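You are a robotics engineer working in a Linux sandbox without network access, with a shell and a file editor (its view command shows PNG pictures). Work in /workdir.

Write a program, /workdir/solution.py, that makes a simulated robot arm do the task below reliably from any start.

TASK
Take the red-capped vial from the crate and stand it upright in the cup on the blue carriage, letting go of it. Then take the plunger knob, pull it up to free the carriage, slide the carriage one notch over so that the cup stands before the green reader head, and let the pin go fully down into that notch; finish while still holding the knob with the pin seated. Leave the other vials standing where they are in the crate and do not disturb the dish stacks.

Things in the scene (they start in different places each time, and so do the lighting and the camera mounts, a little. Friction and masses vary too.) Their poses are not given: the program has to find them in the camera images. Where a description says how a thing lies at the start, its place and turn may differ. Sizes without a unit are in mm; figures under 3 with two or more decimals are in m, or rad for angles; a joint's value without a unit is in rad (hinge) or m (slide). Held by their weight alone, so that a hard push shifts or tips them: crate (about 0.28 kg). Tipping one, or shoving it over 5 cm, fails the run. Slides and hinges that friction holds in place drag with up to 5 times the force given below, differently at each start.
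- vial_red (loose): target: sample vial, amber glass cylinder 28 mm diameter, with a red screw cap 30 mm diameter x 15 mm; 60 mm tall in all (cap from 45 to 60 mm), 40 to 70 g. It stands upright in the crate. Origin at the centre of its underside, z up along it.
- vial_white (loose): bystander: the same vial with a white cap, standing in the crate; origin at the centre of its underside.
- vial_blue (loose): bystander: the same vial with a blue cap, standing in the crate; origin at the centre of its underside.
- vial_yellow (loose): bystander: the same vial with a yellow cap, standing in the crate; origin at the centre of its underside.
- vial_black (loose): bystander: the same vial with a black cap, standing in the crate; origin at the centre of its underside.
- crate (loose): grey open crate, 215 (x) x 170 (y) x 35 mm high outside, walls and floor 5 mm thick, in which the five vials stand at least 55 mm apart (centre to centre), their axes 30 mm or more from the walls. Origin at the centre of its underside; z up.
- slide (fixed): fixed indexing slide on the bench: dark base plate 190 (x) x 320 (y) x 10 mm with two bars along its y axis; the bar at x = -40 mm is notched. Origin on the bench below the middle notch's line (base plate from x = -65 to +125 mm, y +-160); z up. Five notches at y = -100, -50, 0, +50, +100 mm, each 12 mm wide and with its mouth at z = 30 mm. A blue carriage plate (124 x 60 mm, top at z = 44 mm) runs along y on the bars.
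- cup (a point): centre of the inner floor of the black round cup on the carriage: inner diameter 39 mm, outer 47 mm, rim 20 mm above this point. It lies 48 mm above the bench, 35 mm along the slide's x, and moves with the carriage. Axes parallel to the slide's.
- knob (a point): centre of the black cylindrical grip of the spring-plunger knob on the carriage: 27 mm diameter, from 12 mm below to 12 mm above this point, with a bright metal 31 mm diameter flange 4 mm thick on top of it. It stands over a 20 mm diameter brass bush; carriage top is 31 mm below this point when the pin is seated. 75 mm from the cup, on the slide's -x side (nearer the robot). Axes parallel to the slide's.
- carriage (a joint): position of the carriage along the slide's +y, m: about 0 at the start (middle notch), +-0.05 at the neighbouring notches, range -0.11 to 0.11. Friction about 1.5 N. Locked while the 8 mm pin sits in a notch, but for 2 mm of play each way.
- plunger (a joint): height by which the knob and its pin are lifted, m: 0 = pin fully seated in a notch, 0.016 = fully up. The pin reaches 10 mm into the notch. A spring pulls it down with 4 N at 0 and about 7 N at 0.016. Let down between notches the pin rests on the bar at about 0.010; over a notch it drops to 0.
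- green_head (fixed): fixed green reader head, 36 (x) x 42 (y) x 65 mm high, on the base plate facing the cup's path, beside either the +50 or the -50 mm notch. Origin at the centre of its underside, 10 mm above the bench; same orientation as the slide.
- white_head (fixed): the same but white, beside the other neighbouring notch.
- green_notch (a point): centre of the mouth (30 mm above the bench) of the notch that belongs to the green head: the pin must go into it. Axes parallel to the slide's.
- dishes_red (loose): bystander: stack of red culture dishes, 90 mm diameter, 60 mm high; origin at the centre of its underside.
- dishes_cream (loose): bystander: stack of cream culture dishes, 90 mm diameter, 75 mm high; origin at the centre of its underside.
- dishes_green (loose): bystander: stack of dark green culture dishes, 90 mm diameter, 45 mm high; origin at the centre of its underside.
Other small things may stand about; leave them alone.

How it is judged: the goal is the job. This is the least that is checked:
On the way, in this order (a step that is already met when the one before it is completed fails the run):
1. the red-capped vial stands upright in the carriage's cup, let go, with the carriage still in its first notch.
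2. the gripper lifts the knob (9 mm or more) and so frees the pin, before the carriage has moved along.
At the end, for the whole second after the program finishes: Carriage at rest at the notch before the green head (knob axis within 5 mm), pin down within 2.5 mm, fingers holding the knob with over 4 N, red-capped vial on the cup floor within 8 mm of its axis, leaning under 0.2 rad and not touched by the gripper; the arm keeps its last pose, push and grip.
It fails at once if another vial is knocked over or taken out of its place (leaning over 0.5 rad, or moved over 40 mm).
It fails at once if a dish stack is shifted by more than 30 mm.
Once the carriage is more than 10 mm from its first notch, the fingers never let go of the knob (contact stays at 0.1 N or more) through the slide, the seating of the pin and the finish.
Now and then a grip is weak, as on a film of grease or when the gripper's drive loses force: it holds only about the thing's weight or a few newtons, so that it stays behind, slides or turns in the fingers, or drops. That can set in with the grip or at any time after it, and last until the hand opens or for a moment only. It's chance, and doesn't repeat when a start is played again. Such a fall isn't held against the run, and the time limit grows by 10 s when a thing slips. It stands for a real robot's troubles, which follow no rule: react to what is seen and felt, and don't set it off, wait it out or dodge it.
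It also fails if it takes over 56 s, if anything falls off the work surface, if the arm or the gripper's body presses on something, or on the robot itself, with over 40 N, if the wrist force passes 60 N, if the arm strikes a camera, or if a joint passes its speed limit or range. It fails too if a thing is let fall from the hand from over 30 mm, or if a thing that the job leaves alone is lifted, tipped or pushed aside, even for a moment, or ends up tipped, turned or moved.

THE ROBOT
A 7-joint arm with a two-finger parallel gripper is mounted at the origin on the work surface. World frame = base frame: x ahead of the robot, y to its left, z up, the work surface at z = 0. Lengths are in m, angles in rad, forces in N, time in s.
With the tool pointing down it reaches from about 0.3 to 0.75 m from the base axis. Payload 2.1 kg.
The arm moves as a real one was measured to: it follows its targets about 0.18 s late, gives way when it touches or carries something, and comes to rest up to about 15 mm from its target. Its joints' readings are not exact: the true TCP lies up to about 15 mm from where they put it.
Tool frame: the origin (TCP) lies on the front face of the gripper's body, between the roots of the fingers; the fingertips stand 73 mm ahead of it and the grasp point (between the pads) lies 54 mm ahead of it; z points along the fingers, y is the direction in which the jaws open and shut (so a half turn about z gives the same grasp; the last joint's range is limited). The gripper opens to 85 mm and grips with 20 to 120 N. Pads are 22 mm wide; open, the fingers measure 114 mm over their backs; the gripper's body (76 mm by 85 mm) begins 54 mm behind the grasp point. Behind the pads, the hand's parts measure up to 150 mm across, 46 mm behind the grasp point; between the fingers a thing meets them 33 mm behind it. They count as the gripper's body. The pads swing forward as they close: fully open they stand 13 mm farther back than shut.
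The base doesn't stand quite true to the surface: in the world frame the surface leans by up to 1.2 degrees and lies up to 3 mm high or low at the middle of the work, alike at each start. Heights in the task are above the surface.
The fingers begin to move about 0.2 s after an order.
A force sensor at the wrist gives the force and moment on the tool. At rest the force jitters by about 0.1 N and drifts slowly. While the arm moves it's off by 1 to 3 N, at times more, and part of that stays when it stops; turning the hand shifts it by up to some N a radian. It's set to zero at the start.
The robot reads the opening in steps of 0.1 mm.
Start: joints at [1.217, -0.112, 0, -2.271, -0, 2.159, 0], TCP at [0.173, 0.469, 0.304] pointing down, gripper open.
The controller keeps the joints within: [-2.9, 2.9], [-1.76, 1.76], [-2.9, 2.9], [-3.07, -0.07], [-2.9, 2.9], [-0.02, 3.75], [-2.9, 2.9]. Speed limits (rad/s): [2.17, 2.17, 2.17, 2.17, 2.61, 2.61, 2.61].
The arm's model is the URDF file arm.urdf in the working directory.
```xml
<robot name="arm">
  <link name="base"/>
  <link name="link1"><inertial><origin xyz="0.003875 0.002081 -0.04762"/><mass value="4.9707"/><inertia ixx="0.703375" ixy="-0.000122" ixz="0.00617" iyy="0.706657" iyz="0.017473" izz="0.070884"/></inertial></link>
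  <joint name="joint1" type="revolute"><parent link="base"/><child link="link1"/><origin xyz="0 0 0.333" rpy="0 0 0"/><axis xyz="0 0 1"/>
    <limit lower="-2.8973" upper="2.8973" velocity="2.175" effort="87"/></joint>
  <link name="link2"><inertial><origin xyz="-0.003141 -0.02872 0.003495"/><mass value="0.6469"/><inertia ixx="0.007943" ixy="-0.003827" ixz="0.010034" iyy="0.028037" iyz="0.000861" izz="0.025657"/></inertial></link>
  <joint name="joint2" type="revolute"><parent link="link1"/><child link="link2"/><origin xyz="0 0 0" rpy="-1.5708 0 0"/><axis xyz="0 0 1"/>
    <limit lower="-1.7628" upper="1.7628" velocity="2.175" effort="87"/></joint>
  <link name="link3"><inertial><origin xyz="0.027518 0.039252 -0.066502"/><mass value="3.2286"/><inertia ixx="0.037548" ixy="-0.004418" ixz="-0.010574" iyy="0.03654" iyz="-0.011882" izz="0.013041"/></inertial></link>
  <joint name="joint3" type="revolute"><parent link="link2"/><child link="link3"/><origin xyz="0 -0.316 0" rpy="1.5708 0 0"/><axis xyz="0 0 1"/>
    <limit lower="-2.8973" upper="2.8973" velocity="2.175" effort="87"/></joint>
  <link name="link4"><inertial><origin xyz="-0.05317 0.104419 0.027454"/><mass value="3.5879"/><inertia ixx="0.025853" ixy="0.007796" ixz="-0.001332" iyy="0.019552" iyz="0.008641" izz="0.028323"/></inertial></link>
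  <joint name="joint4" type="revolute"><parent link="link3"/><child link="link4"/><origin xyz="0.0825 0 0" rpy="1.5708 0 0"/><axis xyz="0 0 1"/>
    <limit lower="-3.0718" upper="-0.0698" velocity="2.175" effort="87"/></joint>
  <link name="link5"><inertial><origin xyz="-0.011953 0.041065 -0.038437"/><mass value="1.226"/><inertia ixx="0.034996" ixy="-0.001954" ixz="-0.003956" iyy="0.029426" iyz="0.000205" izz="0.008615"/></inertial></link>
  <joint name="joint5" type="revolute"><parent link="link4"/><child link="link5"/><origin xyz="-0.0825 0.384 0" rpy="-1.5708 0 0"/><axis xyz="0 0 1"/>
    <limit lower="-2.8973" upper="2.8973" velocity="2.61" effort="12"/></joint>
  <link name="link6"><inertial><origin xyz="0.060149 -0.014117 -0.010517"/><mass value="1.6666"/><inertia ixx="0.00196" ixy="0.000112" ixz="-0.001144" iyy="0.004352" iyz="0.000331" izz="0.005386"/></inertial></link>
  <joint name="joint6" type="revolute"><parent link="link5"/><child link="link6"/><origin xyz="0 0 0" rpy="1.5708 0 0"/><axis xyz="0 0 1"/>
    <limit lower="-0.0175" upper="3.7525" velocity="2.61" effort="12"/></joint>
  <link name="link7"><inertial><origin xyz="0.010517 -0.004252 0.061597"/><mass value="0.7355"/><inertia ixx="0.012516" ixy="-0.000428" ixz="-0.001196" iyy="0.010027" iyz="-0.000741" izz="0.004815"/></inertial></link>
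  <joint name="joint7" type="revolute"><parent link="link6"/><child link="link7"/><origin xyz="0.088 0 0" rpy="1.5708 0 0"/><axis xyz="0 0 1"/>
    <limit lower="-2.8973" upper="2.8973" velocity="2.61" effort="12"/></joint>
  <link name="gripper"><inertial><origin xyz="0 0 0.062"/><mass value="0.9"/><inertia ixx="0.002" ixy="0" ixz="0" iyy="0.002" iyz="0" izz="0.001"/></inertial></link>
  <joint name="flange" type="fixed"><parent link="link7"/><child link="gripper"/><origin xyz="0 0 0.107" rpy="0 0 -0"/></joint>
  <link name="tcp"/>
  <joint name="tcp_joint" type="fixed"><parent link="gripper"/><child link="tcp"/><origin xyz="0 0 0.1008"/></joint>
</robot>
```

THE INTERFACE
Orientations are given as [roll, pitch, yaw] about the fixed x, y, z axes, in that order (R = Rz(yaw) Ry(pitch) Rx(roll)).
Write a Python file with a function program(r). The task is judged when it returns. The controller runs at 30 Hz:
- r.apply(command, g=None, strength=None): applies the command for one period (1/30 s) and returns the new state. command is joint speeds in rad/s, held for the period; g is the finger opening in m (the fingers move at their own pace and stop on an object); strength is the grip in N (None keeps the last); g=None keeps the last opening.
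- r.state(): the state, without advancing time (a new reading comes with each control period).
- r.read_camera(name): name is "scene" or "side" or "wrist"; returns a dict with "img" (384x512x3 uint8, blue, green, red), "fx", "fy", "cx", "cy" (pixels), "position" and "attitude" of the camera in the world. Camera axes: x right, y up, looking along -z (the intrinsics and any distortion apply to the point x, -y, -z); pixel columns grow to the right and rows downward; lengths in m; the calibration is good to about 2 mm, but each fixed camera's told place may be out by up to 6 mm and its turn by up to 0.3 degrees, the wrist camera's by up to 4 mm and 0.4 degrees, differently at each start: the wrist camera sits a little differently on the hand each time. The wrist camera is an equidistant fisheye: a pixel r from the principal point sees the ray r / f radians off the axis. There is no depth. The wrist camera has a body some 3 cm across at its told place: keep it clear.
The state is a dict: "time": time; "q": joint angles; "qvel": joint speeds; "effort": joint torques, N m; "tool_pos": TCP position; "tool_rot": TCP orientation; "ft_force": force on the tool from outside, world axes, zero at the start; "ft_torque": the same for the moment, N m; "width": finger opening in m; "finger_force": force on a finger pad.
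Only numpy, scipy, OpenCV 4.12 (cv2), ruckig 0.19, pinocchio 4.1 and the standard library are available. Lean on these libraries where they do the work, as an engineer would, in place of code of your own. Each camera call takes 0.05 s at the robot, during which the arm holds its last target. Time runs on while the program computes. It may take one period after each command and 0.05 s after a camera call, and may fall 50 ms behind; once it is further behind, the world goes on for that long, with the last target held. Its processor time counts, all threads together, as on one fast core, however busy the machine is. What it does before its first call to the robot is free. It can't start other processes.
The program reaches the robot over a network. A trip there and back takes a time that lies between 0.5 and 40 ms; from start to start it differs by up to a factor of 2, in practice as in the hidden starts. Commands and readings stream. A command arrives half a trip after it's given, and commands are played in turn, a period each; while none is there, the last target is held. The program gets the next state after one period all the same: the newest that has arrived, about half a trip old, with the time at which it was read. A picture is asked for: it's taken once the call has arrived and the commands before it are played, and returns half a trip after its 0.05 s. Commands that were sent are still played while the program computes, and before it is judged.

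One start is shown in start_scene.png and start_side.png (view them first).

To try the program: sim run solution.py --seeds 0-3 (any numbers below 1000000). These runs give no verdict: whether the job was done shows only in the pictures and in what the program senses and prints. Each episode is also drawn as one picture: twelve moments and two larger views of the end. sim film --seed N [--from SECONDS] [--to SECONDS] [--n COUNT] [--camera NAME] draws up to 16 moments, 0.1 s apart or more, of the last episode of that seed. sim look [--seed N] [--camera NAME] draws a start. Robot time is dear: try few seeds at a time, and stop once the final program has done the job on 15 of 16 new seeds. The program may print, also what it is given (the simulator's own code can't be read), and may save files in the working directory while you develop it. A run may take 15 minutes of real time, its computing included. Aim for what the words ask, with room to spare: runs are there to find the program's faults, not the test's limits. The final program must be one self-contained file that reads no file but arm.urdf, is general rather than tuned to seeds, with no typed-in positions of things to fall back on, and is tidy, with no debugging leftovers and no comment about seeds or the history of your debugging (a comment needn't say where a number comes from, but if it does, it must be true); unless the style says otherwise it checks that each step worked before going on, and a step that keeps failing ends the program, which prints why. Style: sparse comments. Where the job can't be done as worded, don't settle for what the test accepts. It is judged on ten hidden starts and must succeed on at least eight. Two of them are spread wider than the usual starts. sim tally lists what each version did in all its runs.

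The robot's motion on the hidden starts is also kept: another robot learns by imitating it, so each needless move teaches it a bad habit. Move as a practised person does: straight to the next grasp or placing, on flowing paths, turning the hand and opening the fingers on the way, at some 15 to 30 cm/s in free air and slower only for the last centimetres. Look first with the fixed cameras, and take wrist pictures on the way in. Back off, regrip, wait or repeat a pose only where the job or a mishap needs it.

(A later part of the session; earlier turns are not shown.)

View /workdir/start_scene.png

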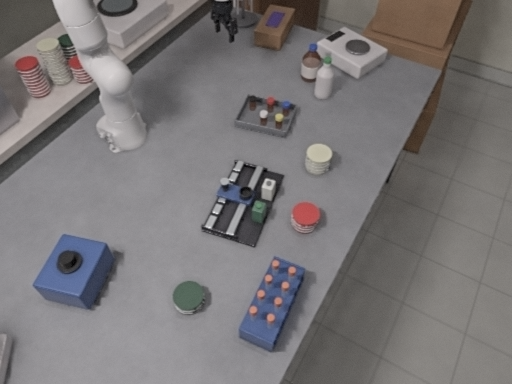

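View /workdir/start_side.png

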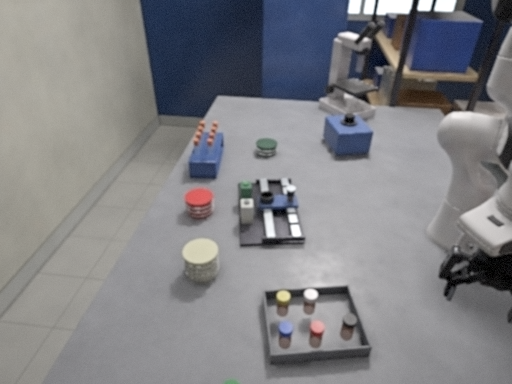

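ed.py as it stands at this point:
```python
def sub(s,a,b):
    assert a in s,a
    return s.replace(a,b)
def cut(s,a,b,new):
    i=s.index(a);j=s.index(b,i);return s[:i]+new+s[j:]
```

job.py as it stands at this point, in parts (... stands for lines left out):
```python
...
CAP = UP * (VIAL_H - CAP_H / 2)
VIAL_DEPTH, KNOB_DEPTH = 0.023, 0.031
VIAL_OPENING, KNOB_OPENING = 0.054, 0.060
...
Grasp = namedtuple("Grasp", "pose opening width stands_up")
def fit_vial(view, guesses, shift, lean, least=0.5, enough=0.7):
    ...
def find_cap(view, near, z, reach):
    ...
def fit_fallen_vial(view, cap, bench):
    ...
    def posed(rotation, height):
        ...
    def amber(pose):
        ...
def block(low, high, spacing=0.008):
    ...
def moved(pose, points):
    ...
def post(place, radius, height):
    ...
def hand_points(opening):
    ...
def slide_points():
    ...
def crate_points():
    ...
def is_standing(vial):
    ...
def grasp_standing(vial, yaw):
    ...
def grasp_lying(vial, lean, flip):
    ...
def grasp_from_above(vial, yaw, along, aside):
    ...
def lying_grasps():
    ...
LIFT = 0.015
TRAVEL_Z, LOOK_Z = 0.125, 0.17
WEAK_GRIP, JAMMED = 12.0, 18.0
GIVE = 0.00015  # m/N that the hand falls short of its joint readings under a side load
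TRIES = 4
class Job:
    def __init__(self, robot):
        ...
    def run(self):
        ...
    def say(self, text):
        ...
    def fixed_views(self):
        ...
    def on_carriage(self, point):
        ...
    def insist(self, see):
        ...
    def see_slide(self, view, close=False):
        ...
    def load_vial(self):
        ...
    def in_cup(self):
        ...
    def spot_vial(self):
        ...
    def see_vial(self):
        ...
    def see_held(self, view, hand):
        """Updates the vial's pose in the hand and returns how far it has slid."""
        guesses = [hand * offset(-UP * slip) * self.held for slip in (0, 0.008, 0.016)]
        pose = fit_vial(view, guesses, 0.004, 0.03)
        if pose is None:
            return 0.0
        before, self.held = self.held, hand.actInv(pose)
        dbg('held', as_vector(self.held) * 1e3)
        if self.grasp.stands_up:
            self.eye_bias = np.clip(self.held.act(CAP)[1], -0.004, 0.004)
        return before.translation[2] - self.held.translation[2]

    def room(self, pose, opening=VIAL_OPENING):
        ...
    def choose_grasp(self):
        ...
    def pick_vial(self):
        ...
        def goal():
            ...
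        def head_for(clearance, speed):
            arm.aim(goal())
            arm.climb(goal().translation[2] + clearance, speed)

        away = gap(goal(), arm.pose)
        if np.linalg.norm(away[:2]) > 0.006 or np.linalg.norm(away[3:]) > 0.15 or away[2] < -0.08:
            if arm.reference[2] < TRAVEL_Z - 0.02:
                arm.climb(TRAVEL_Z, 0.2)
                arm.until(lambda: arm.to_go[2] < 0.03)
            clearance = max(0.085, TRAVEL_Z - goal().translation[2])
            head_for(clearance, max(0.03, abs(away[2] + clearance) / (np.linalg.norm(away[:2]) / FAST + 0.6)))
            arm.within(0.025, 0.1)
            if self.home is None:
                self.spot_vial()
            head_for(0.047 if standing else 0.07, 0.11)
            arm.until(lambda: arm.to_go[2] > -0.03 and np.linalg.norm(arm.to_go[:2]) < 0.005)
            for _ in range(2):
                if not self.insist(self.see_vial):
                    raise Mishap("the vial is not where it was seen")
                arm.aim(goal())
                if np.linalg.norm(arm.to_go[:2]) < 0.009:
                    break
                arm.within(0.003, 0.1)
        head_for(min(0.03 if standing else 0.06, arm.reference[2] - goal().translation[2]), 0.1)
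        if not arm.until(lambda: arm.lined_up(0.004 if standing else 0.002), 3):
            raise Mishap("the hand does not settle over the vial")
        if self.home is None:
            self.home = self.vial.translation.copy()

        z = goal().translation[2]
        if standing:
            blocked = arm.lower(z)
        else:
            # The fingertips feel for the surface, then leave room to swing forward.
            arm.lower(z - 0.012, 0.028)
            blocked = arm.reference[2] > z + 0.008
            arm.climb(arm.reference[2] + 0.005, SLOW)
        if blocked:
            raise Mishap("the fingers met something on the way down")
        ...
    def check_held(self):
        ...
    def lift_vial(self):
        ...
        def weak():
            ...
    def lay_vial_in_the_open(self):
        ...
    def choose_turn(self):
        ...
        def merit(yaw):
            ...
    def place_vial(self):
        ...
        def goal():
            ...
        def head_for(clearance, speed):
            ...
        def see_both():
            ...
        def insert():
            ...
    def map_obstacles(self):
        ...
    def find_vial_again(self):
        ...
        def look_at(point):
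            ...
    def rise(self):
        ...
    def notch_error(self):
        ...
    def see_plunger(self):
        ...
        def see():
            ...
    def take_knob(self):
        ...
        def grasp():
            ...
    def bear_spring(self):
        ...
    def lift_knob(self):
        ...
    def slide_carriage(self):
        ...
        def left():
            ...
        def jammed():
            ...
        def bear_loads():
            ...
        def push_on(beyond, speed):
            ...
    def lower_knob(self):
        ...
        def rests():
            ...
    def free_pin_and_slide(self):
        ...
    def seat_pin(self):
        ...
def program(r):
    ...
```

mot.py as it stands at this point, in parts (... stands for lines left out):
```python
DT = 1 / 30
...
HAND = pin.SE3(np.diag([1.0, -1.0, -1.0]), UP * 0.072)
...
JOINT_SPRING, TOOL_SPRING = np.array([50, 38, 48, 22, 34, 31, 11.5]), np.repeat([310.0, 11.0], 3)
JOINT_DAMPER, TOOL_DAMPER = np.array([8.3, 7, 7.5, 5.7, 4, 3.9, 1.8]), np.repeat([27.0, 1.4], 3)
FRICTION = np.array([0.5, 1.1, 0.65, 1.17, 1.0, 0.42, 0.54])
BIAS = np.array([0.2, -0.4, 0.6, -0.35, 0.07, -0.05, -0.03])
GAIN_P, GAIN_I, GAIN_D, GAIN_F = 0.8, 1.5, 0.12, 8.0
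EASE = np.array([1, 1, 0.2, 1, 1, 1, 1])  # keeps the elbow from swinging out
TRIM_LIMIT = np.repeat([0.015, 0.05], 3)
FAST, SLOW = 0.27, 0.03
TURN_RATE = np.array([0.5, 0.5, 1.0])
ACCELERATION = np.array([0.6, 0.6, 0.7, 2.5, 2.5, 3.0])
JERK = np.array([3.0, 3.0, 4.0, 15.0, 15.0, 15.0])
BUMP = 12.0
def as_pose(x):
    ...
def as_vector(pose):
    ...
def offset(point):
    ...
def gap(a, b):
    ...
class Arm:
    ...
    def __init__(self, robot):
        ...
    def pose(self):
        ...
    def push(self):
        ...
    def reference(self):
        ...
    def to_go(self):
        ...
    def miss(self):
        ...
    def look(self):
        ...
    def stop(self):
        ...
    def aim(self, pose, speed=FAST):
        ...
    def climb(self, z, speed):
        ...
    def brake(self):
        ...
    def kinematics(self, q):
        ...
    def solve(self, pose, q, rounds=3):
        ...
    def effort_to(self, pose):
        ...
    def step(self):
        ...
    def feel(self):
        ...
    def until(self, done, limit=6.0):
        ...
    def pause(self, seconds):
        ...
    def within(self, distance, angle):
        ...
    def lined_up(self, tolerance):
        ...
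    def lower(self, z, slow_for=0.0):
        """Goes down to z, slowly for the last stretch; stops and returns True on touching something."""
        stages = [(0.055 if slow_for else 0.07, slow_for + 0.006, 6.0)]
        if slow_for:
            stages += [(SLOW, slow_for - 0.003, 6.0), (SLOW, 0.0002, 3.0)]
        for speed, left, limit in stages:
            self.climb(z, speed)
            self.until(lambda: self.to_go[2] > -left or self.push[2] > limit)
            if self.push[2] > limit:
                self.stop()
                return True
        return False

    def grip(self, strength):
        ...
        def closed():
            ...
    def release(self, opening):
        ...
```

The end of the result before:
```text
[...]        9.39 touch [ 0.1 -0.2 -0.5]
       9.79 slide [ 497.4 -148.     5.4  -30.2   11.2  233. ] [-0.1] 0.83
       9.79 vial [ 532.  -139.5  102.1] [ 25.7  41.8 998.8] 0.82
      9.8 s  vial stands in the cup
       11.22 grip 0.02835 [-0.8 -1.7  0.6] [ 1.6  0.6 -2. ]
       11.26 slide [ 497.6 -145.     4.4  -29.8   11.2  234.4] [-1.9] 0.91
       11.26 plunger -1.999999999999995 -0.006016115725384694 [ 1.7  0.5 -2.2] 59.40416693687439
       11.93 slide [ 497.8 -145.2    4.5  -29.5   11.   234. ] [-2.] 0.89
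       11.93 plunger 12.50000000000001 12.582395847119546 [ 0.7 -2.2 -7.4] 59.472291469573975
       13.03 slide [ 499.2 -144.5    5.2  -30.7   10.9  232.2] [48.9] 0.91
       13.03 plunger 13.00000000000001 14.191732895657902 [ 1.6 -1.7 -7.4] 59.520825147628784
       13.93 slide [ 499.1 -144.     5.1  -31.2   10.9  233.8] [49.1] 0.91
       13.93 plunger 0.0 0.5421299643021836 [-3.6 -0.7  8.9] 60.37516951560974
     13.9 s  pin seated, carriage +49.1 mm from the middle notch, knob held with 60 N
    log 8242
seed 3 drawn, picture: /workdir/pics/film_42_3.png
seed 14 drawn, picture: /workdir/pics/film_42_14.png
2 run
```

```bash
cd /workdir; python plot.py 6038 8242; cat plot.py | head -30
```

View /workdir/pics/plot.png

View /workdir/pics/film_42_14.png

```text
import pickle,sys,cv2,numpy as np
out=[]
for t in sys.argv[1:]:
    L=pickle.load(open(f'data/r_{t}.pkl','rb'))['log'];T=np.array([s['time'] for s in L]);P=np.array([s['hand'] for s in L]);V=np.gradient(P,T,axis=0)
    im=np.full((330,1700,3),255,'u1');k=1680/T[-1]
    for s in range(int(T[-1])+1):cv2.line(im,(int(s*k),0),(int(s*k),330),(220,220,220));cv2.putText(im,str(s),(int(s*k),325),0,.4,0)
    for y in (0,.1,.2,.3):cv2.line(im,(0,int(310-y*1000)),(1700,int(310-y*1000)),(220,220,220))
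    for y,c in ((np.linalg.norm(V[:,:3],axis=1),(0,0,0)),(P[:,2],(255,0,0)),(np.array([s['width'] for s in L]),(0,160,0)),(np.array([np.linalg.norm(s['ft_force']) for s in L])/200,(0,0,255))):
        cv2.polylines(im,[np.stack([T*k,310-y*1000],1).astype('i4')],False,c,1,16)
    out.append(im)
cv2.imwrite('pics/plot.png',np.vstack(out))
```

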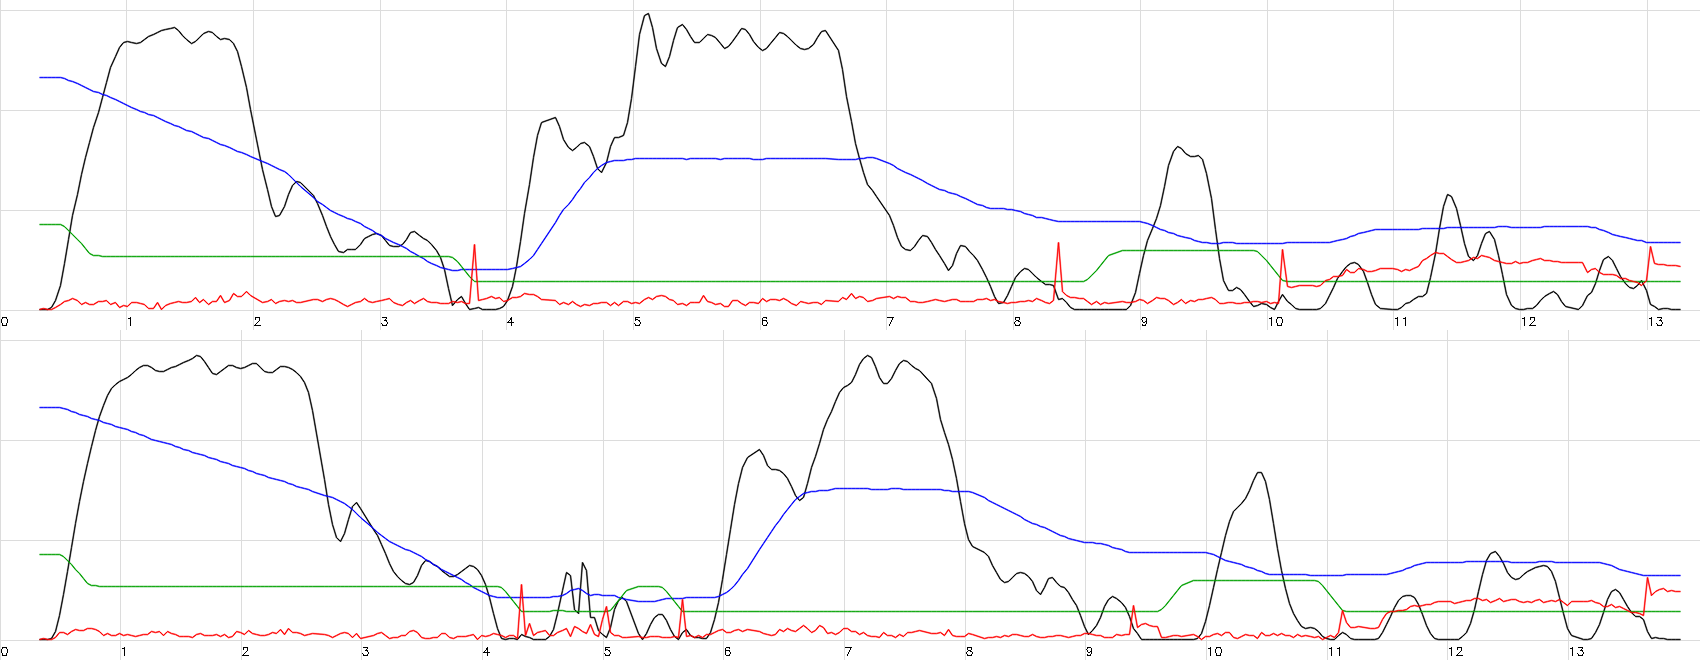

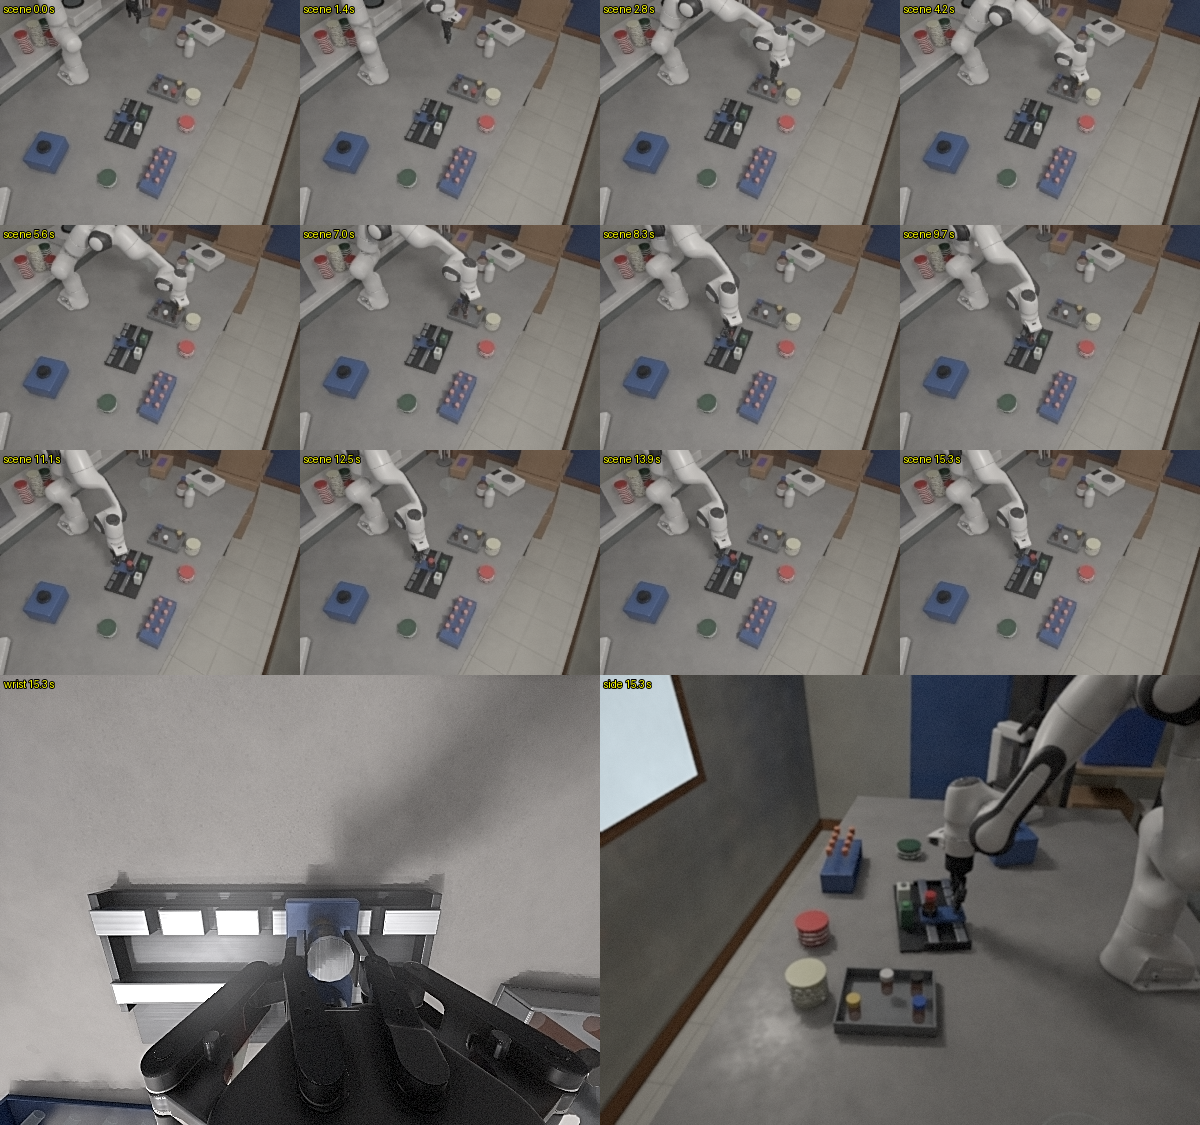

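```bash
cd /workdir; sim run devdrop.py --seeds 11,12 2>&1 | cut -c1-150 | tail -150
```

```text
seed 11: ran (46.43 s, 0.63 s of it while the program computed)
  peaks (forces smoothed over 0.04 s; joint_speed as a share of its limit): {'wrist_N': 21.85, 'joint_speed': 0.52}
  printed:
       2.70 vial [426.4 151.2  48.6] [-13.2   5.4 999.9] 0.96
       4.00 grip 0.028665 [-1.   1.1 -0.9]
       4.00 held [ -1.5   0.3 -37.9  -0.4   2.3  -0. ]
       4.47 vial [424.7 156.9  81.7] [-19.6   6.4 999.8] 0.95
       4.47 held [ -4.1   2.7 -34.2   1.2  -4.8  -0. ]
       5.37 FORCED DROP [447.1  14.1 150.2]
      5.9 s  the vial slipped out of the fingers
       6.93 cap [0.4 0.  0. ]
       8.20 cap [0.5 0.  0. ]
       8.53 cap [0.5 0.  0. ]
       8.53 vial [460.5   2.   10.9] [-672.5  739.3  -33.2] 0.75
       8.53 vial [460.5   2.   11. ] [-672.4  739.5  -33.2] 0.75
       8.53 vial [460.5   2.   10.8] [-671.9  739.9  -34.1] 0.73
       8.53 vial [460.4   2.1  11.3] [-672.3  739.7  -28.5] 0.75
       8.53 vial [460.6   2.   10.5] [-673.3  738.4  -38.3] 0.74
       8.53 vial [460.5   2.   10.9] [-673.7  738.2  -33.9] 0.74
       8.53 slide [ 436.7 -230.4    6.1  -14.1  -20.2 -267.1] [1.7] 0.87
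      8.5 s  vial found lying
       8.53 22 options
       11.93 vial [452.9   4.    8.6] [-678.5  733.9  -33.6] 0.84
     14.9 s  the hand met something
       17.74 cap [0.5 0.  0. ]
       18.07 cap [0.5 0.  0. ]
       18.07 vial [455.2   4.5   8.7] [-670.2  739.8  -58.6] 0.93
       18.07 slide [ 432.2 -229.     6.7  -23.2   11.4 -264.5] [1.7] 1.0
     18.1 s  vial found lying
       18.07 18 options
       20.31 vial [452.6   4.9  11. ] [-676.7  736.2   -4.9] 0.72
     22.5 s  the hand met something
       25.27 cap [0.5 0.  0. ]
       25.61 cap [0.5 0.  0. ]
       25.61 vial [455.2   4.4   9.9] [-671.3  739.4  -50.4] 0.94
       25.61 slide [ 431.6 -229.3    9.9  -47.6   16.9 -267.9] [1.7] 1.0
     25.6 s  vial found lying
       25.61 18 options
       27.83 vial [452.6   4.8  10.8] [-676.7  736.2   -6.7] 0.72
     30.0 s  the hand met something
       32.84 cap [ 0.4 -0.   0. ]
       33.17 cap [ 0.4 -0.   0. ]
       33.17 vial [450.9  -8.4  11.4] [-678.8  732.8  -46.8] 0.93
       33.17 slide [ 431.2 -229.3   10.6  -53.    21.8 -269.7] [1.7] 1.0
     33.2 s  vial found lying
       33.17 18 options
       35.38 vial [449.   -9.2   4.4] [-687.6  719.8  -95.4] 0.74
     37.5 s  the hand met something
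       40.32 cap [ 0.4 -0.   0. ]
       40.65 cap [ 0.4 -0.   0. ]
       40.65 vial [450.8 -13.6  11.4] [-676.9  736.   -11.7] 0.94
       40.65 slide [ 430.7 -229.2    9.4  -48.9   36.9 -268.4] [1.7] 1.0
     40.6 s  vial found lying
       40.65 18 options
       42.85 vial [448.3 -13.1  11.6] [-680.   733.2    1.2] 0.72
     45.1 s  the hand met something
    Stopped: the vial could not be stood in the cup
    log 8024
seed 12: ran (36.63 s, 0.23 s of it while the program computed)
  peaks (forces smoothed over 0.04 s; joint_speed as a share of its limit): {'wrist_N': 9.57, 'joint_speed': 0.51}
  printed:
       2.70 vial [533.2 140.9  57. ] [-14.1  20.2 999.7] 0.89
       4.07 grip 0.028455 [-1.   1.4 -1.2]
       4.07 held [ -1.6   0.9 -38.2   0.9   2.   -0. ]
       4.53 vial [531.5 144.5  86. ] [ -7.7  18.3 999.8] 0.86
       4.53 held [ -3.    1.3 -38.4  -3.    7.   -0. ]
       5.80 FORCED DROP [575.  -92.8 154.4]
       5.97 slide [ 554.2 -187.7    9.9  -31.   -18.8 -177.4] [2.2] 0.92
      6.4 s  the vial slipped out of the fingers
       7.43 cap [ 0.6 -0.1  0. ]
       8.37 cap [ 0.6 -0.1  0. ]
       8.70 cap [ 0.6 -0.1  0. ]
       8.70 vial [579.4 -76.5  31. ] [ 83.6 996.5   3.6] 0.91
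       8.70 slide [ 554.1 -188.6   10.1  -24.     8.4 -179.5] [2.] 0.86
      8.7 s  vial found lying
       8.70 6 options
       9.50 vial [579.1 -74.7  30.7] [ 81.4 996.7   5.2] 0.9
       11.97 grip 0.05859 [-0.8  1.2 -1. ]
       11.97 held [  -4.5  -29.     0.6   53.2 1565.6 1625.9]
       12.44 vial [579.3 -71.2  60.5] [ 75.2 997.2  -4.6] 0.95
       12.44 held [   -5.5   -28.8     1.   3098.2  1564.6 -1609.5]
       18.54 cap [ 0.4 -0.1  0. ]
       18.88 cap [ 0.4 -0.1  0. ]
       18.88 vial [417.9 -77.5  12.5] [ 981.6 -190.2  -15. ] 0.97
       18.88 slide [ 556.3 -182.8    9.2  -32.3  -15.9 -178.8] [2.4] 0.94
     18.9 s  vial found lying
       18.88 15 options
       21.04 vial [413.9 -79.4   9.6] [ 980.6 -181.6  -73.4] 0.74
       23.61 grip 0.028455 [-1.8 -0.4  0.9]
       23.61 held [-31.2   0.  -28.1  -1.5 848.4   0.1]
       24.07 vial [421.  -78.6  39.9] [ 984.7 -164.2  -59.2] 0.24
       24.07 vial [407.9 -75.8  32.4] [ 988.5 -150.6  -13.7] 0.3
       24.07 vial [404.9 -76.2  27.4] [ 979.  -197.7  -50. ] 0.3
       27.48 slide [ 548.3 -189.9    4.   -28.4   -5.2 -179.1] [0.4] 0.79
       27.81 vial [ 579.  -192.1  174.3] [-50.5 -73.  996.1] 0.36
       27.81 vial [ 583.6 -186.1  163.1] [ 63.7  15.3 997.8] 0.23
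       27.81 vial [ 589.4 -173.4  158.2] [ 22.6 110.1 993.7] 0.25
       27.81 slide [ 547.2 -190.2    1.6  -26.    -5.3 -179.2] [1.1] 0.65
       29.02 touch [-0.5  0.4 13.1]
     29.0 s  the vial did not reach the cup's floor
       29.45 slide [ 547.1 -189.3    1.1  -41.8  -10.8 -185.1] [1.5] 0.61
       29.55 vial [ 575.7 -205.1  150.2] [-101.8 -141.2  984.7] 0.3
       29.55 vial [ 585.4 -193.3  139.7] [ 28.3  34.3 999. ] 0.23
       29.55 vial [ 588.7 -188.6  138.1] [-22.9  22.2 999.5] 0.26
       29.55 slide [ 547.1 -189.1    1.   -35.4  -11.8 -181.8] [1.1] 0.62
       30.98 touch [ 0.4 -0.5 13.9]
     31.0 s  the vial did not reach the cup's floor
       31.42 slide [ 547.2 -189.2    1.1  -41.9  -10.  -185.2] [1.5] 0.63
       31.52 vial [ 574.8 -203.2  150.2] [-147.6 -109.1  983. ] 0.36
       31.52 vial [ 585.7 -192.7  139.8] [ 32.6  19.  999.3] 0.22
       31.52 vial [ 591.  -182.4  134.8] [-56.6 105.1 992.8] 0.24
       31.52 slide [ 547.2 -189.5    1.1  -40.3  -11.9 -183.8] [1.4] 0.64
       32.95 touch [ 0.5 -0.4 14. ]
     33.0 s  the vial did not reach the cup's floor
       33.38 slide [ 547.2 -189.4    1.2  -42.7  -11.7 -185.2] [1.7] 0.62
       33.48 vial [ 576.3 -201.6  150.5] [-132.4 -114.2  984.6] 0.37
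       33.48 vial [ 587.9 -190.1  139.5] [  7.8  22.3 999.7] 0.22
       33.48 vial [ 592.9 -181.   135.2] [-16.8 121.4 992.5] 0.21
       33.48 slide [ 547.3 -189.2    1.1  -35.8  -12.  -182.2] [1.1] 0.62
       34.92 touch [ 0.4 -0.3 13.9]
     34.9 s  the vial did not reach the cup's floor
    Stopped: the vial does not go into the cup
    log 9970
seed 11 drawn, picture: /workdir/pics/film_44_11.png
seed 12 drawn, picture: /workdir/pics/film_44_12.png
2 run
```

View /workdir/pics/film_44_11.png

```bash
cd /workdir; cat show.py; python show.py 8024 12 15.3 3
```

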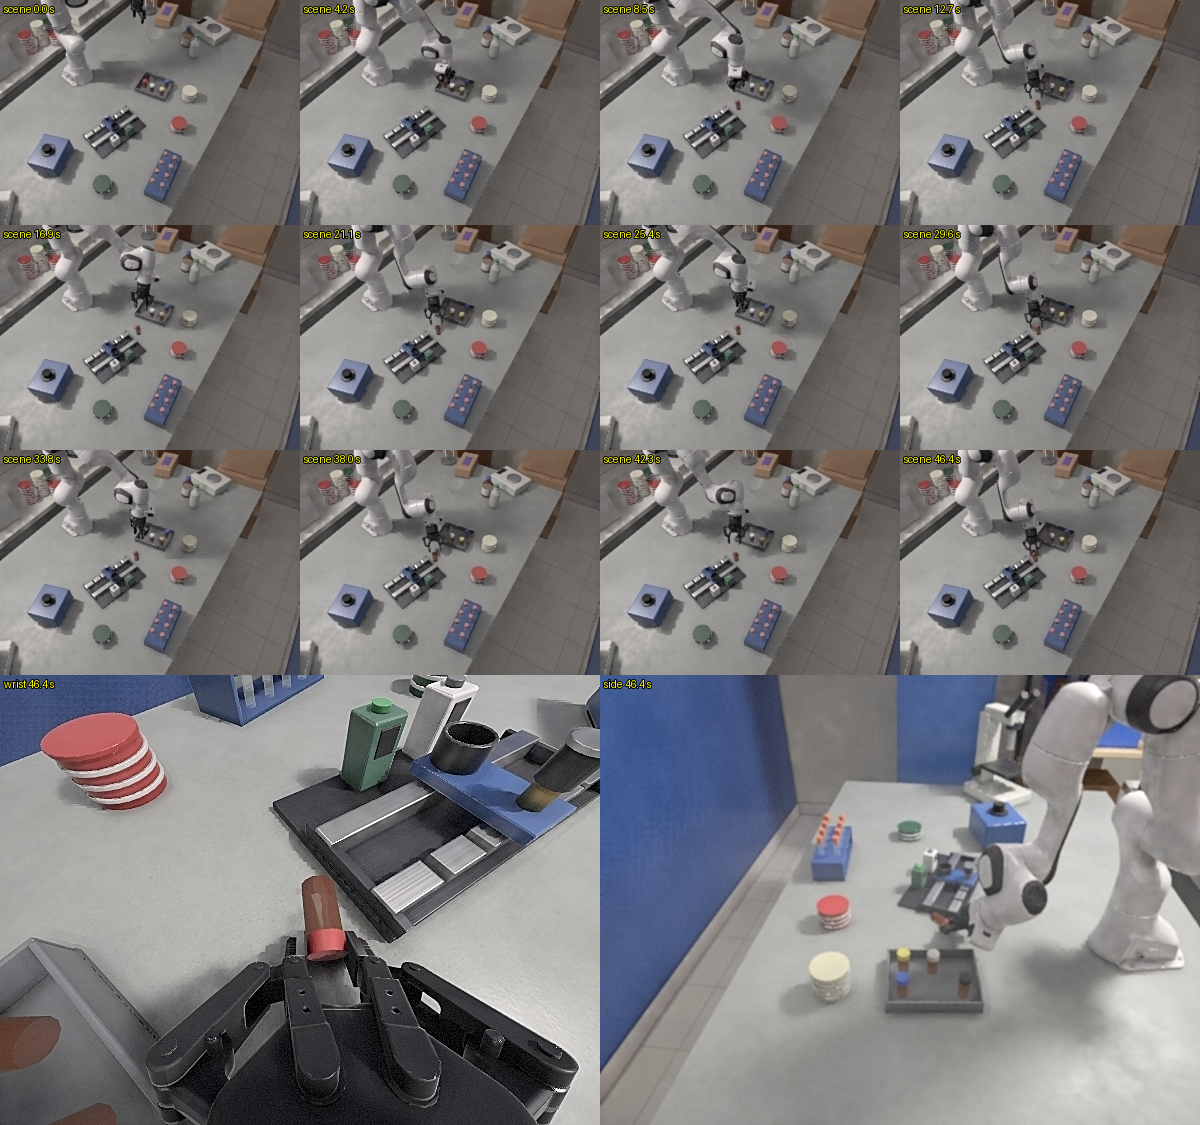

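```text
import pickle,sys,cv2,numpy as np
np.set_printoptions(precision=1,suppress=True,linewidth=220)
L=pickle.load(open(f'data/r_{sys.argv[1]}.pkl','rb'))
a,b,n=(map(float,sys.argv[2:5]) if len(sys.argv)>2 else (0,0,1))
ks={p['k'] for p in L['pics']}
f=lambda v:' '.join('%6.1f'%x for x in v)
for k,s in enumerate(L['log']):
    if a<=s['time']<=b and (k%int(n)==0): print('%5.2f'%s['time'],f(s['hand'][:3]*1e3),'|err',f((s['exp']-s['hand'])*1e3),'|trim',f(s['trim'][:3]*1e3),'|F',f(s['ft_force']),'|',f([s['width']*1e3,s['finger_force']]))
im=[p['img'] for p in L['pics'][1:]]
while len(im)%4: im.append(im[0]*0)
cv2.imwrite('pics/w.png',np.vstack([np.hstack(im[i:i+4]) for i in range(0,len(im),4)]))
12.04  464.6   -5.7  101.2 |err    2.1    0.9    1.7   -7.3   -0.6    0.8 |trim    1.2   -2.2    2.2 |F   -0.8    3.3    0.1 |   54.0    0.0
12.14  463.9   -5.9   91.8 |err    2.7    1.2    0.3  -10.2   -0.6   -2.2 |trim    1.3   -2.1    2.3 |F    0.0    3.1    0.5 |   54.0    0.0
12.24  463.1   -4.3   84.1 |err    1.5    0.0   -1.3   -2.0   -0.5   -1.5 |trim    1.4   -2.1    2.3 |F   -0.3    3.3    0.6 |   54.0    0.0
12.34  459.8   -5.4   74.9 |err    1.4    2.1   -1.3   -3.5    0.1    0.8 |trim    1.5   -2.1    2.2 |F   -1.0    3.0   -0.2 |   54.0    0.0
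12.44  456.9   -6.2   67.0 |err    2.4    3.3   -0.2  -10.0    3.9   -1.2 |trim    1.7   -1.8    2.1 |F   -0.8    3.0   -1.0 |   54.0    0.0
12.54  458.2   -4.9   65.7 |err    1.0    2.1   -1.0   -4.7    2.2   -2.6 |trim    1.9   -1.4    2.0 |F   -0.3    3.1    0.4 |   54.0    0.0
12.64  458.0   -4.6   65.4 |err    1.1    1.8   -0.8   -4.3    2.4   -2.4 |trim    2.1   -1.1    1.9 |F   -0.3    3.0    0.5 |   54.0    0.0
12.74  457.6   -4.7   64.6 |err    1.6    1.9    0.0   -5.3    3.1   -2.3 |trim    2.3   -0.8    1.8 |F   -0.4    2.8   -0.0 |   54.0    0.0
12.84  457.5   -4.4   64.4 |err    1.7    1.6    0.2   -4.5    3.2   -1.6 |trim    2.5   -0.6    1.8 |F   -0.5    3.1    0.1 |   54.0    0.0
12.94  457.5   -4.2   64.4 |err    1.6    1.4    0.2   -4.4    3.2   -2.0 |trim    2.8   -0.4    1.9 |F   -0.7    3.0    0.2 |   54.0    0.0
13.04  457.5   -4.2   64.4 |err    1.6    1.4    0.2   -4.2    3.2   -1.6 |trim    3.0   -0.2    1.9 |F   -0.4    2.9    0.2 |   54.0    0.0
13.14  457.5   -4.1   64.4 |err    1.6    1.3    0.2   -4.1    3.2   -1.6 |trim    3.3    0.1    1.9 |F   -0.7    3.1    0.3 |   54.0    0.0
13.24  457.6   -4.0   64.5 |err    1.5    1.2    0.1   -3.8    3.1   -1.5 |trim    3.5    0.2    1.9 |F   -0.8    3.2    0.5 |   54.0    0.0
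13.34  457.7   -3.8   64.6 |err    1.4    1.0    0.1   -3.1    3.0   -1.1 |trim    3.7    0.4    2.0 |F   -0.6    3.0    0.1 |   54.0    0.0
13.44  457.8   -3.8   63.9 |err    1.3    1.0    0.0   -1.8    2.8    0.5 |trim    3.9    0.6    2.0 |F   -0.5    2.8    0.7 |   54.0    0.0
13.54  458.5   -3.7   60.0 |err    0.7    0.9    0.1   -0.6    1.3    0.6 |trim    4.1    0.7    2.0 |F   -0.5    3.0    0.8 |   54.0    0.0
13.64  458.4   -3.9   54.1 |err    0.7    1.1    0.5   -2.3    1.3    0.5 |trim    4.1    0.8    2.0 |F   -0.6    2.8    0.0 |   54.0    0.0
13.74  458.6   -3.9   49.0 |err    0.6    1.1    0.1   -2.3    0.8    0.4 |trim    4.2    0.9    2.0 |F   -0.5    2.6    0.5 |   54.0    0.0
13.84  458.9   -3.8   44.1 |err    0.3    1.0   -0.6   -0.7   -0.2    0.5 |trim    4.2    1.0    2.0 |F   -0.5    3.1    0.5 |   54.0    0.0
13.94  458.5   -4.0   38.6 |err    0.6    1.2   -0.5   -1.6    0.3    1.2 |trim    4.3    1.1    2.0 |F   -0.2    3.0    0.3 |   54.0    0.0
14.04  458.7   -3.9   33.1 |err    0.4    1.1   -0.5   -1.5   -0.1    0.1 |trim    4.3    1.2    1.9 |F   -0.5    3.5    0.8 |   54.0    0.0
14.14  458.8   -3.7   27.6 |err    0.3    0.9   -0.5   -0.6    0.1    1.1 |trim    4.4    1.3    1.9 |F   -0.7    3.1    0.1 |   54.0    0.0
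14.24  458.7   -3.6   22.3 |err    0.5    0.8   -0.5   -1.5    0.5    0.3 |trim    4.4    1.4    1.8 |F   -0.3    3.3    0.1 |   54.0    0.0
14.34  458.5   -3.8   19.4 |err    0.6    1.0   -0.5   -1.9    0.7   -0.3 |trim    4.5    1.5    1.7 |F   -0.6    3.4   -0.2 |   54.0    0.0
14.44  458.1   -3.8   18.2 |err    1.0    1.0   -0.6   -1.7    1.3    1.0 |trim    4.6    1.7    1.7 |F   -0.6    3.0    0.6 |   54.0    0.0
14.54  458.7   -3.1   15.6 |err    0.4    0.3   -0.6    0.0    0.6   -0.1 |trim    4.7    1.8    1.6 |F   -0.3    2.6    0.4 |   54.0    0.0
14.64  458.6   -3.3   11.9 |err    0.5    0.5    0.0   -0.5    1.3    0.7 |trim    4.8    1.8    1.5 |F   -0.2    3.3    0.4 |   54.0    0.0
14.74  458.4   -3.5    8.8 |err    0.7    0.7    0.2   -2.1    1.9    0.1 |trim    4.9    1.9    1.5 |F   -0.7    3.4    0.1 |   54.0    0.0
14.84  458.9   -3.0    6.2 |err    0.2    0.2   -0.2    0.4    1.4   -0.2 |trim    4.9    2.0    1.5 |F   -0.4    3.9    0.7 |   54.0    0.0
14.94  459.2   -2.8    5.5 |err   -0.2   -0.1   -0.2   -0.9   -3.3   -1.5 |trim    4.9    2.0    1.5 |F   -8.4    3.7   11.2 |   54.0    5.3
15.04  459.1   -2.7    5.8 |err    0.1   -0.1   -0.3    0.4   -0.4    0.0 |trim    0.0   -0.0   -0.0 |F   -0.5    2.8    0.7 |   54.0    0.0
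15.14  458.1   -3.1    6.1 |err    1.0    0.3    0.1   -1.0    0.1    0.4 |trim    0.0   -0.0   -0.0 |F  -13.5    1.1   17.1 |   48.2    8.6
15.24  454.5   -3.0   10.4 |err    4.7    0.2    0.4   -3.8    4.7   -1.4 |trim    0.3    0.1   -0.0 |F   -2.4    2.7   -1.7 |   53.8    0.0
```

```bash
cd /workdir; cat t6.py; python show.py 9970 22.8 24.2 3; python - <<'EOF'
import pickle,cv2,numpy as np
L=pickle.load(open('data/r_9970.pkl','rb'))
P=[(L['log'][p['k']-1]['time'] if p['k'] else 0,p) for p in L['pics']]
sel=[p['img'] for t,p in P if 20.5<t<30]
print([round(t,2) for t,p in P if 20.5<t<30])
sel=[cv2.resize(i[110:384,110:400],None,fx=2,fy=2) for i in sel]
while len(sel)%3: sel.append(sel[0]*0)
cv2.imwrite('pics/w.png',np.vstack([np.hstack(sel[i:i+3]) for i in range(0,len(sel),3)]))
EOF
```

View /workdir/pics/w.png

```text
import pickle,sys,cv2,numpy as np
im=[]
for a in sys.argv[1:]:
    t,i=a.split(':');im.append(pickle.load(open(f'data/r_{t}.pkl','rb'))['pics'][int(i)]['img'])
while len(im)%3: im.append(im[0]*0)
cv2.imwrite('pics/w.png',np.vstack([np.hstack(im[i:i+3]) for i in range(0,len(im),3)]))
22.88  403.8  -78.8   13.1 |err    1.1    1.1    0.4    3.7   -0.5    2.9 |trim    0.9   -0.3   -1.3 |F    0.7    1.6    0.6 |   54.0    0.0
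22.98  403.8  -78.9   10.7 |err    1.0    1.2   -0.2    4.2   -1.6    2.9 |trim    1.0   -0.2   -1.2 |F    0.7    1.5    1.0 |   54.0    0.0
23.07  404.0  -78.3    8.2 |err    0.9    0.6   -0.7    2.9   -0.8    4.0 |trim    1.1   -0.0   -1.3 |F    0.3    1.8    1.3 |   54.0    0.0
23.18  404.4  -78.4    6.8 |err   -0.1   -0.1   -0.4   -0.2   -0.7   -0.3 |trim    1.2    0.0   -1.4 |F   -0.5    2.0    3.3 |   54.0    0.7
23.27  404.6  -78.4    6.9 |err   -0.3   -0.1   -0.4   -0.3   -0.3   -0.4 |trim    1.2    0.0   -1.4 |F   -1.3    1.6    2.6 |   54.0    0.7
23.38  405.6  -78.4    8.1 |err   -1.3   -0.1   -0.2   -1.3    2.7   -1.1 |trim    1.1   -0.0   -1.5 |F    0.3    1.7    0.8 |   52.6    0.0
23.48  407.1  -78.3   10.1 |err   -2.9   -0.1    0.5   -2.8    7.3   -2.2 |trim    0.8   -0.0   -1.5 |F    0.8    1.4    1.4 |   38.3    0.0
23.57  406.3  -78.1   10.6 |err   -2.1   -0.4    0.8   -3.2    4.6   -2.2 |trim    0.4   -0.1   -1.4 |F    0.7    1.3    1.2 |   28.5   39.8
23.68  406.1  -78.0   10.6 |err   -1.9   -0.4    0.8   -3.2    4.0   -2.1 |trim    0.1   -0.1   -1.2 |F    0.3    1.4    1.1 |   28.5   39.8
23.77  406.2  -78.0   10.8 |err   -2.0   -0.4    0.9   -3.3    4.3   -2.2 |trim   -0.1   -0.2   -1.1 |F    0.6    1.5   -0.6 |   28.5   39.8
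23.88  407.5  -77.9   13.4 |err   -3.2   -0.5    1.2   -5.0    8.6   -3.4 |trim   -0.4   -0.2   -1.0 |F    0.3    1.8   -0.8 |   29.2   17.2
23.98  408.0  -77.8   23.4 |err   -3.8   -0.7    0.1   -7.3   10.5   -7.2 |trim   -0.7   -0.3   -0.9 |F    0.2    1.9   -0.8 |   29.2   16.3
24.07  407.8  -77.5   40.3 |err   -3.6   -1.0    5.2   -5.9   10.1   -6.1 |trim   -0.8   -0.3   -0.9 |F    0.2    2.4   -0.1 |   28.4   42.3
[21.04, 24.07, 27.48, 27.81, 29.45, 29.55]
```

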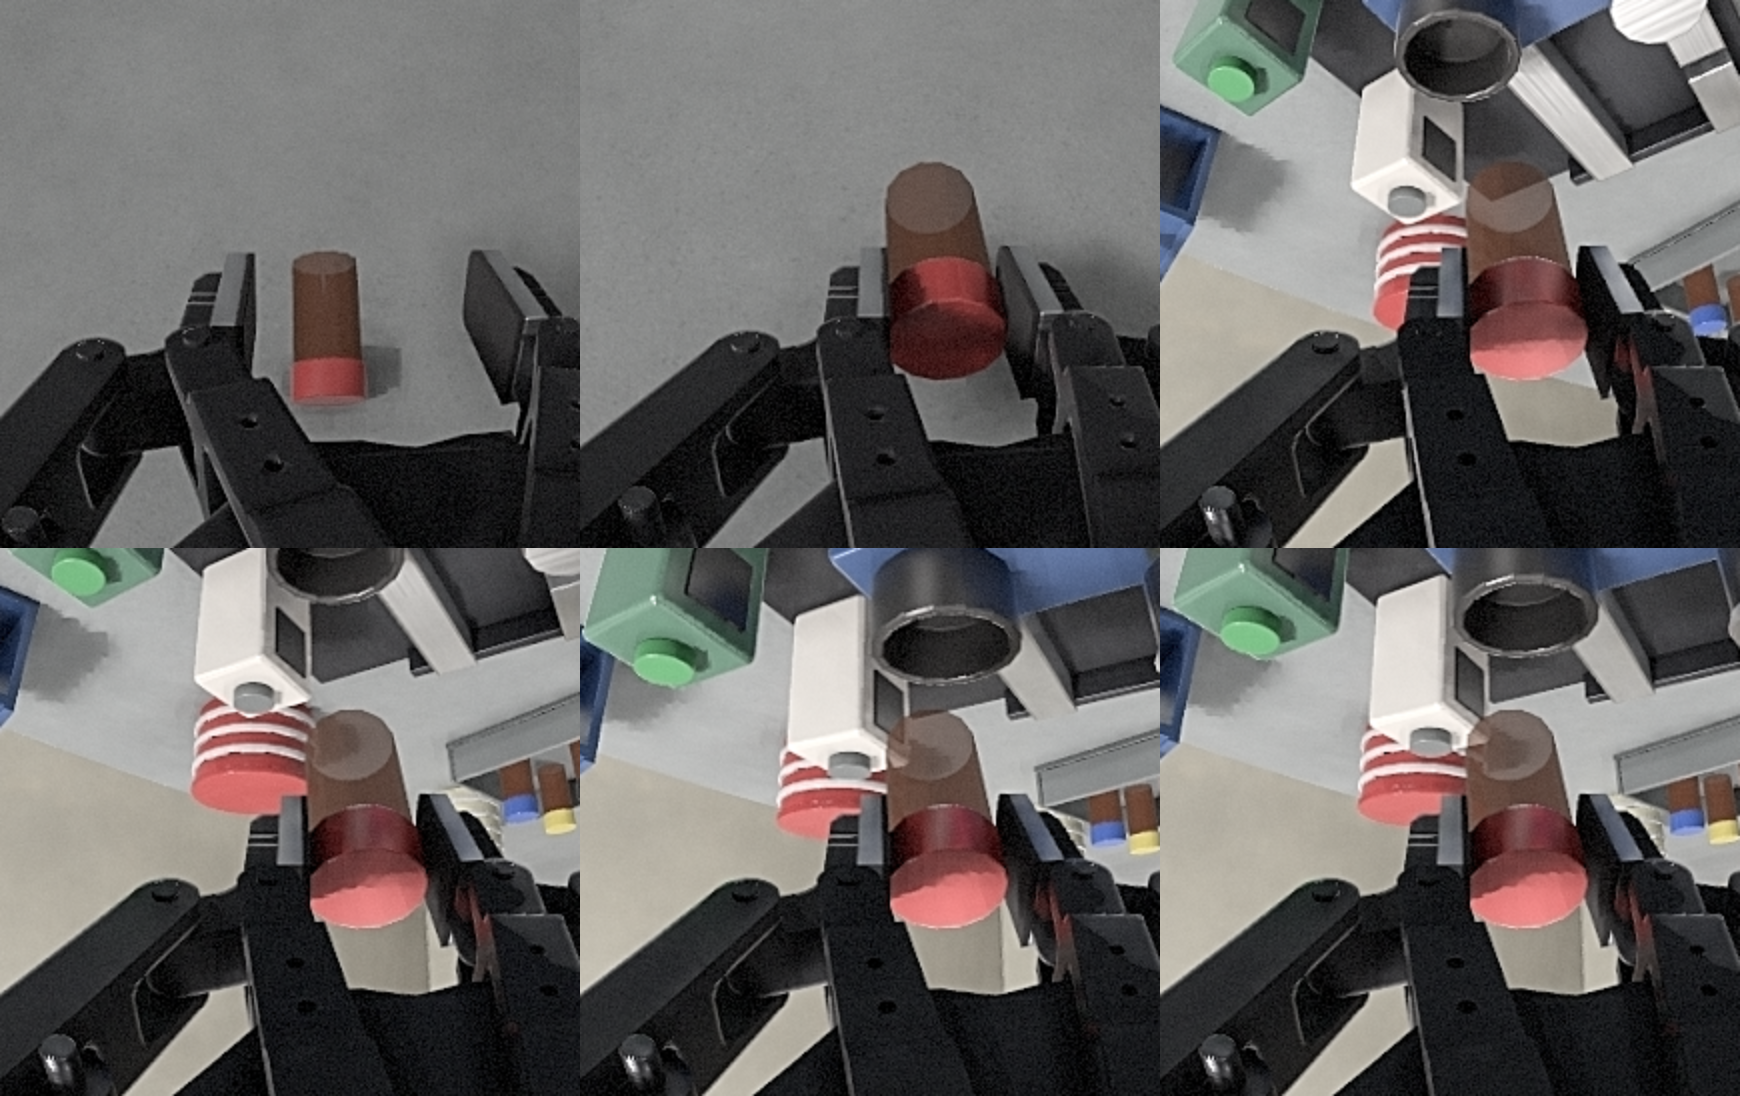

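```bash
cd /workdir; cat > e.py <<'EOF'
from ed import *
s=open('job.py').read()
s=sub(s,'''        guesses = [hand * offset(-UP * slip) * self.held for slip in (0, 0.008, 0.016)]
        pose = fit_vial(view, guesses, 0.004, 0.03)
''','''        moves, lean = [offset(-UP * slip) for slip in (0, 0.008, 0.016)], 0.03
        if self.grasp.stands_up and self.held.rotation[2, 2] < 0.95:
            # Held at a slant, it can also swing between the pads.
            pivot, lean = offset(self.held.act(UP * (VIAL_H - CAP_H))), 0.08
            moves += [pivot * pin.SE3(pin.exp3(np.array([0, swing, 0])), np.zeros(3)) * pivot.inverse()
                      for swing in (0.2, -0.2, 0.4, -0.4, 0.6, -0.6, 0.8, -0.8)]
        pose = fit_vial(view, [hand * move * self.held for move in moves], 0.004, lean)
''')
s=sub(s,'''            arm.climb(arm.reference[2] + 0.005, SLOW)
''','''            arm.climb(arm.reference[2] + 0.005, SLOW)
            arm.until(lambda: arm.to_go[2] < 0.004)
''')
open('job.py','w').write(s)
s=open('mot.py').read()
s=sub(s,'''            if self.push[2] > limit:
                self.stop()
                return True
''','''            if self.push[2] > limit:
                self.stop()
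                self.pressed = -3  # an expected touch gets a moment to ease
                return True
''')
open('mot.py','w').write(s)
EOF
python e.py
cat > t9.py <<'EOF'
import pickle
exec(open('vis.py').read()+open('mot.py').read()+open('job.py').read())
np.set_printoptions(precision=1,suppress=True)
def dbg(*a): print(*a)
L=pickle.load(open('data/r_9970.pkl','rb'))
s0=L['log'][0]
mount=(as_pose([*s0['tool_pos'],*s0['tool_rot']])*HAND).actInv(View(L['pics'][0],True).pose)
j=Job.__new__(Job); j.grasp=Grasp(None,0,0,True); j.held=as_pose(np.array([-31.2,0,-28.1,-1.5,848.4,.1])/1e3)
for p in L['pics']:
    t=L['log'][p['k']-1]['time'] if p['k'] else 0
    if 23<t<30:
        v=View(p,True);hand=v.pose*mount.inverse()
        v.fingertips=v.project(np.array([hand.act(np.array([-0.011,y,0.])) for y in (-.0143,.0143)]))
        print(round(t,2), j.see_held(v,hand))
EOF
python t9.py
```

```text
vial [421.1 -79.7  60.5] [ 953.5 -183.8  238.9] 0.35
vial [407.8 -75.8  31.7] [ 988.4 -151.6   -3. ] 0.33
vial [406.9 -76.1  29.3] [ 984.3 -175.2   22.9] 0.28
vial [418.5 -80.7  40. ] [ 879.1 -219.6 -423. ] 0.24
vial [417.6 -78.   46.7] [ 881.5 -155.6  445.8] 0.53
vial [417.5 -79.1  37.7] [ 833.4 -164.3 -527.7] 0.3
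vial [417.3 -77.7  45.6] [ 864.5 -155.4  478.1] 0.88
held [ -9.    1.2 -39.8  -5.2 283.1   0.7]
24.07 0.011709856926078677
vial [ 563.4 -184.3  176. ] [-259.7 -204.1  943.9] 0.76
held [ -9.7   1.1 -38.2  -1.2 276.7   0.7]
27.48 -0.0016518180294766843
vial [ 577.4 -188.8  170.7] [-329.9 -353.5  875.3] 0.78
held [ -9.6   1.1 -38.4  -1.9 277.4   0.7]
27.81 0.0002533971550019165
vial [ 580.3 -197.1  136. ] [-349.  -385.6  854.1] 0.84
held [ -9.5   1.3 -38.6   3.2 282.    0.7]
29.45 0.00021716515006937887
vial [ 580.5 -197.2  146.4] [-351.9 -384.5  853.4] 0.82
held [ -9.5   1.2 -38.4   0.6 279.5   0.7]
29.55 -0.00018655443725336396
```

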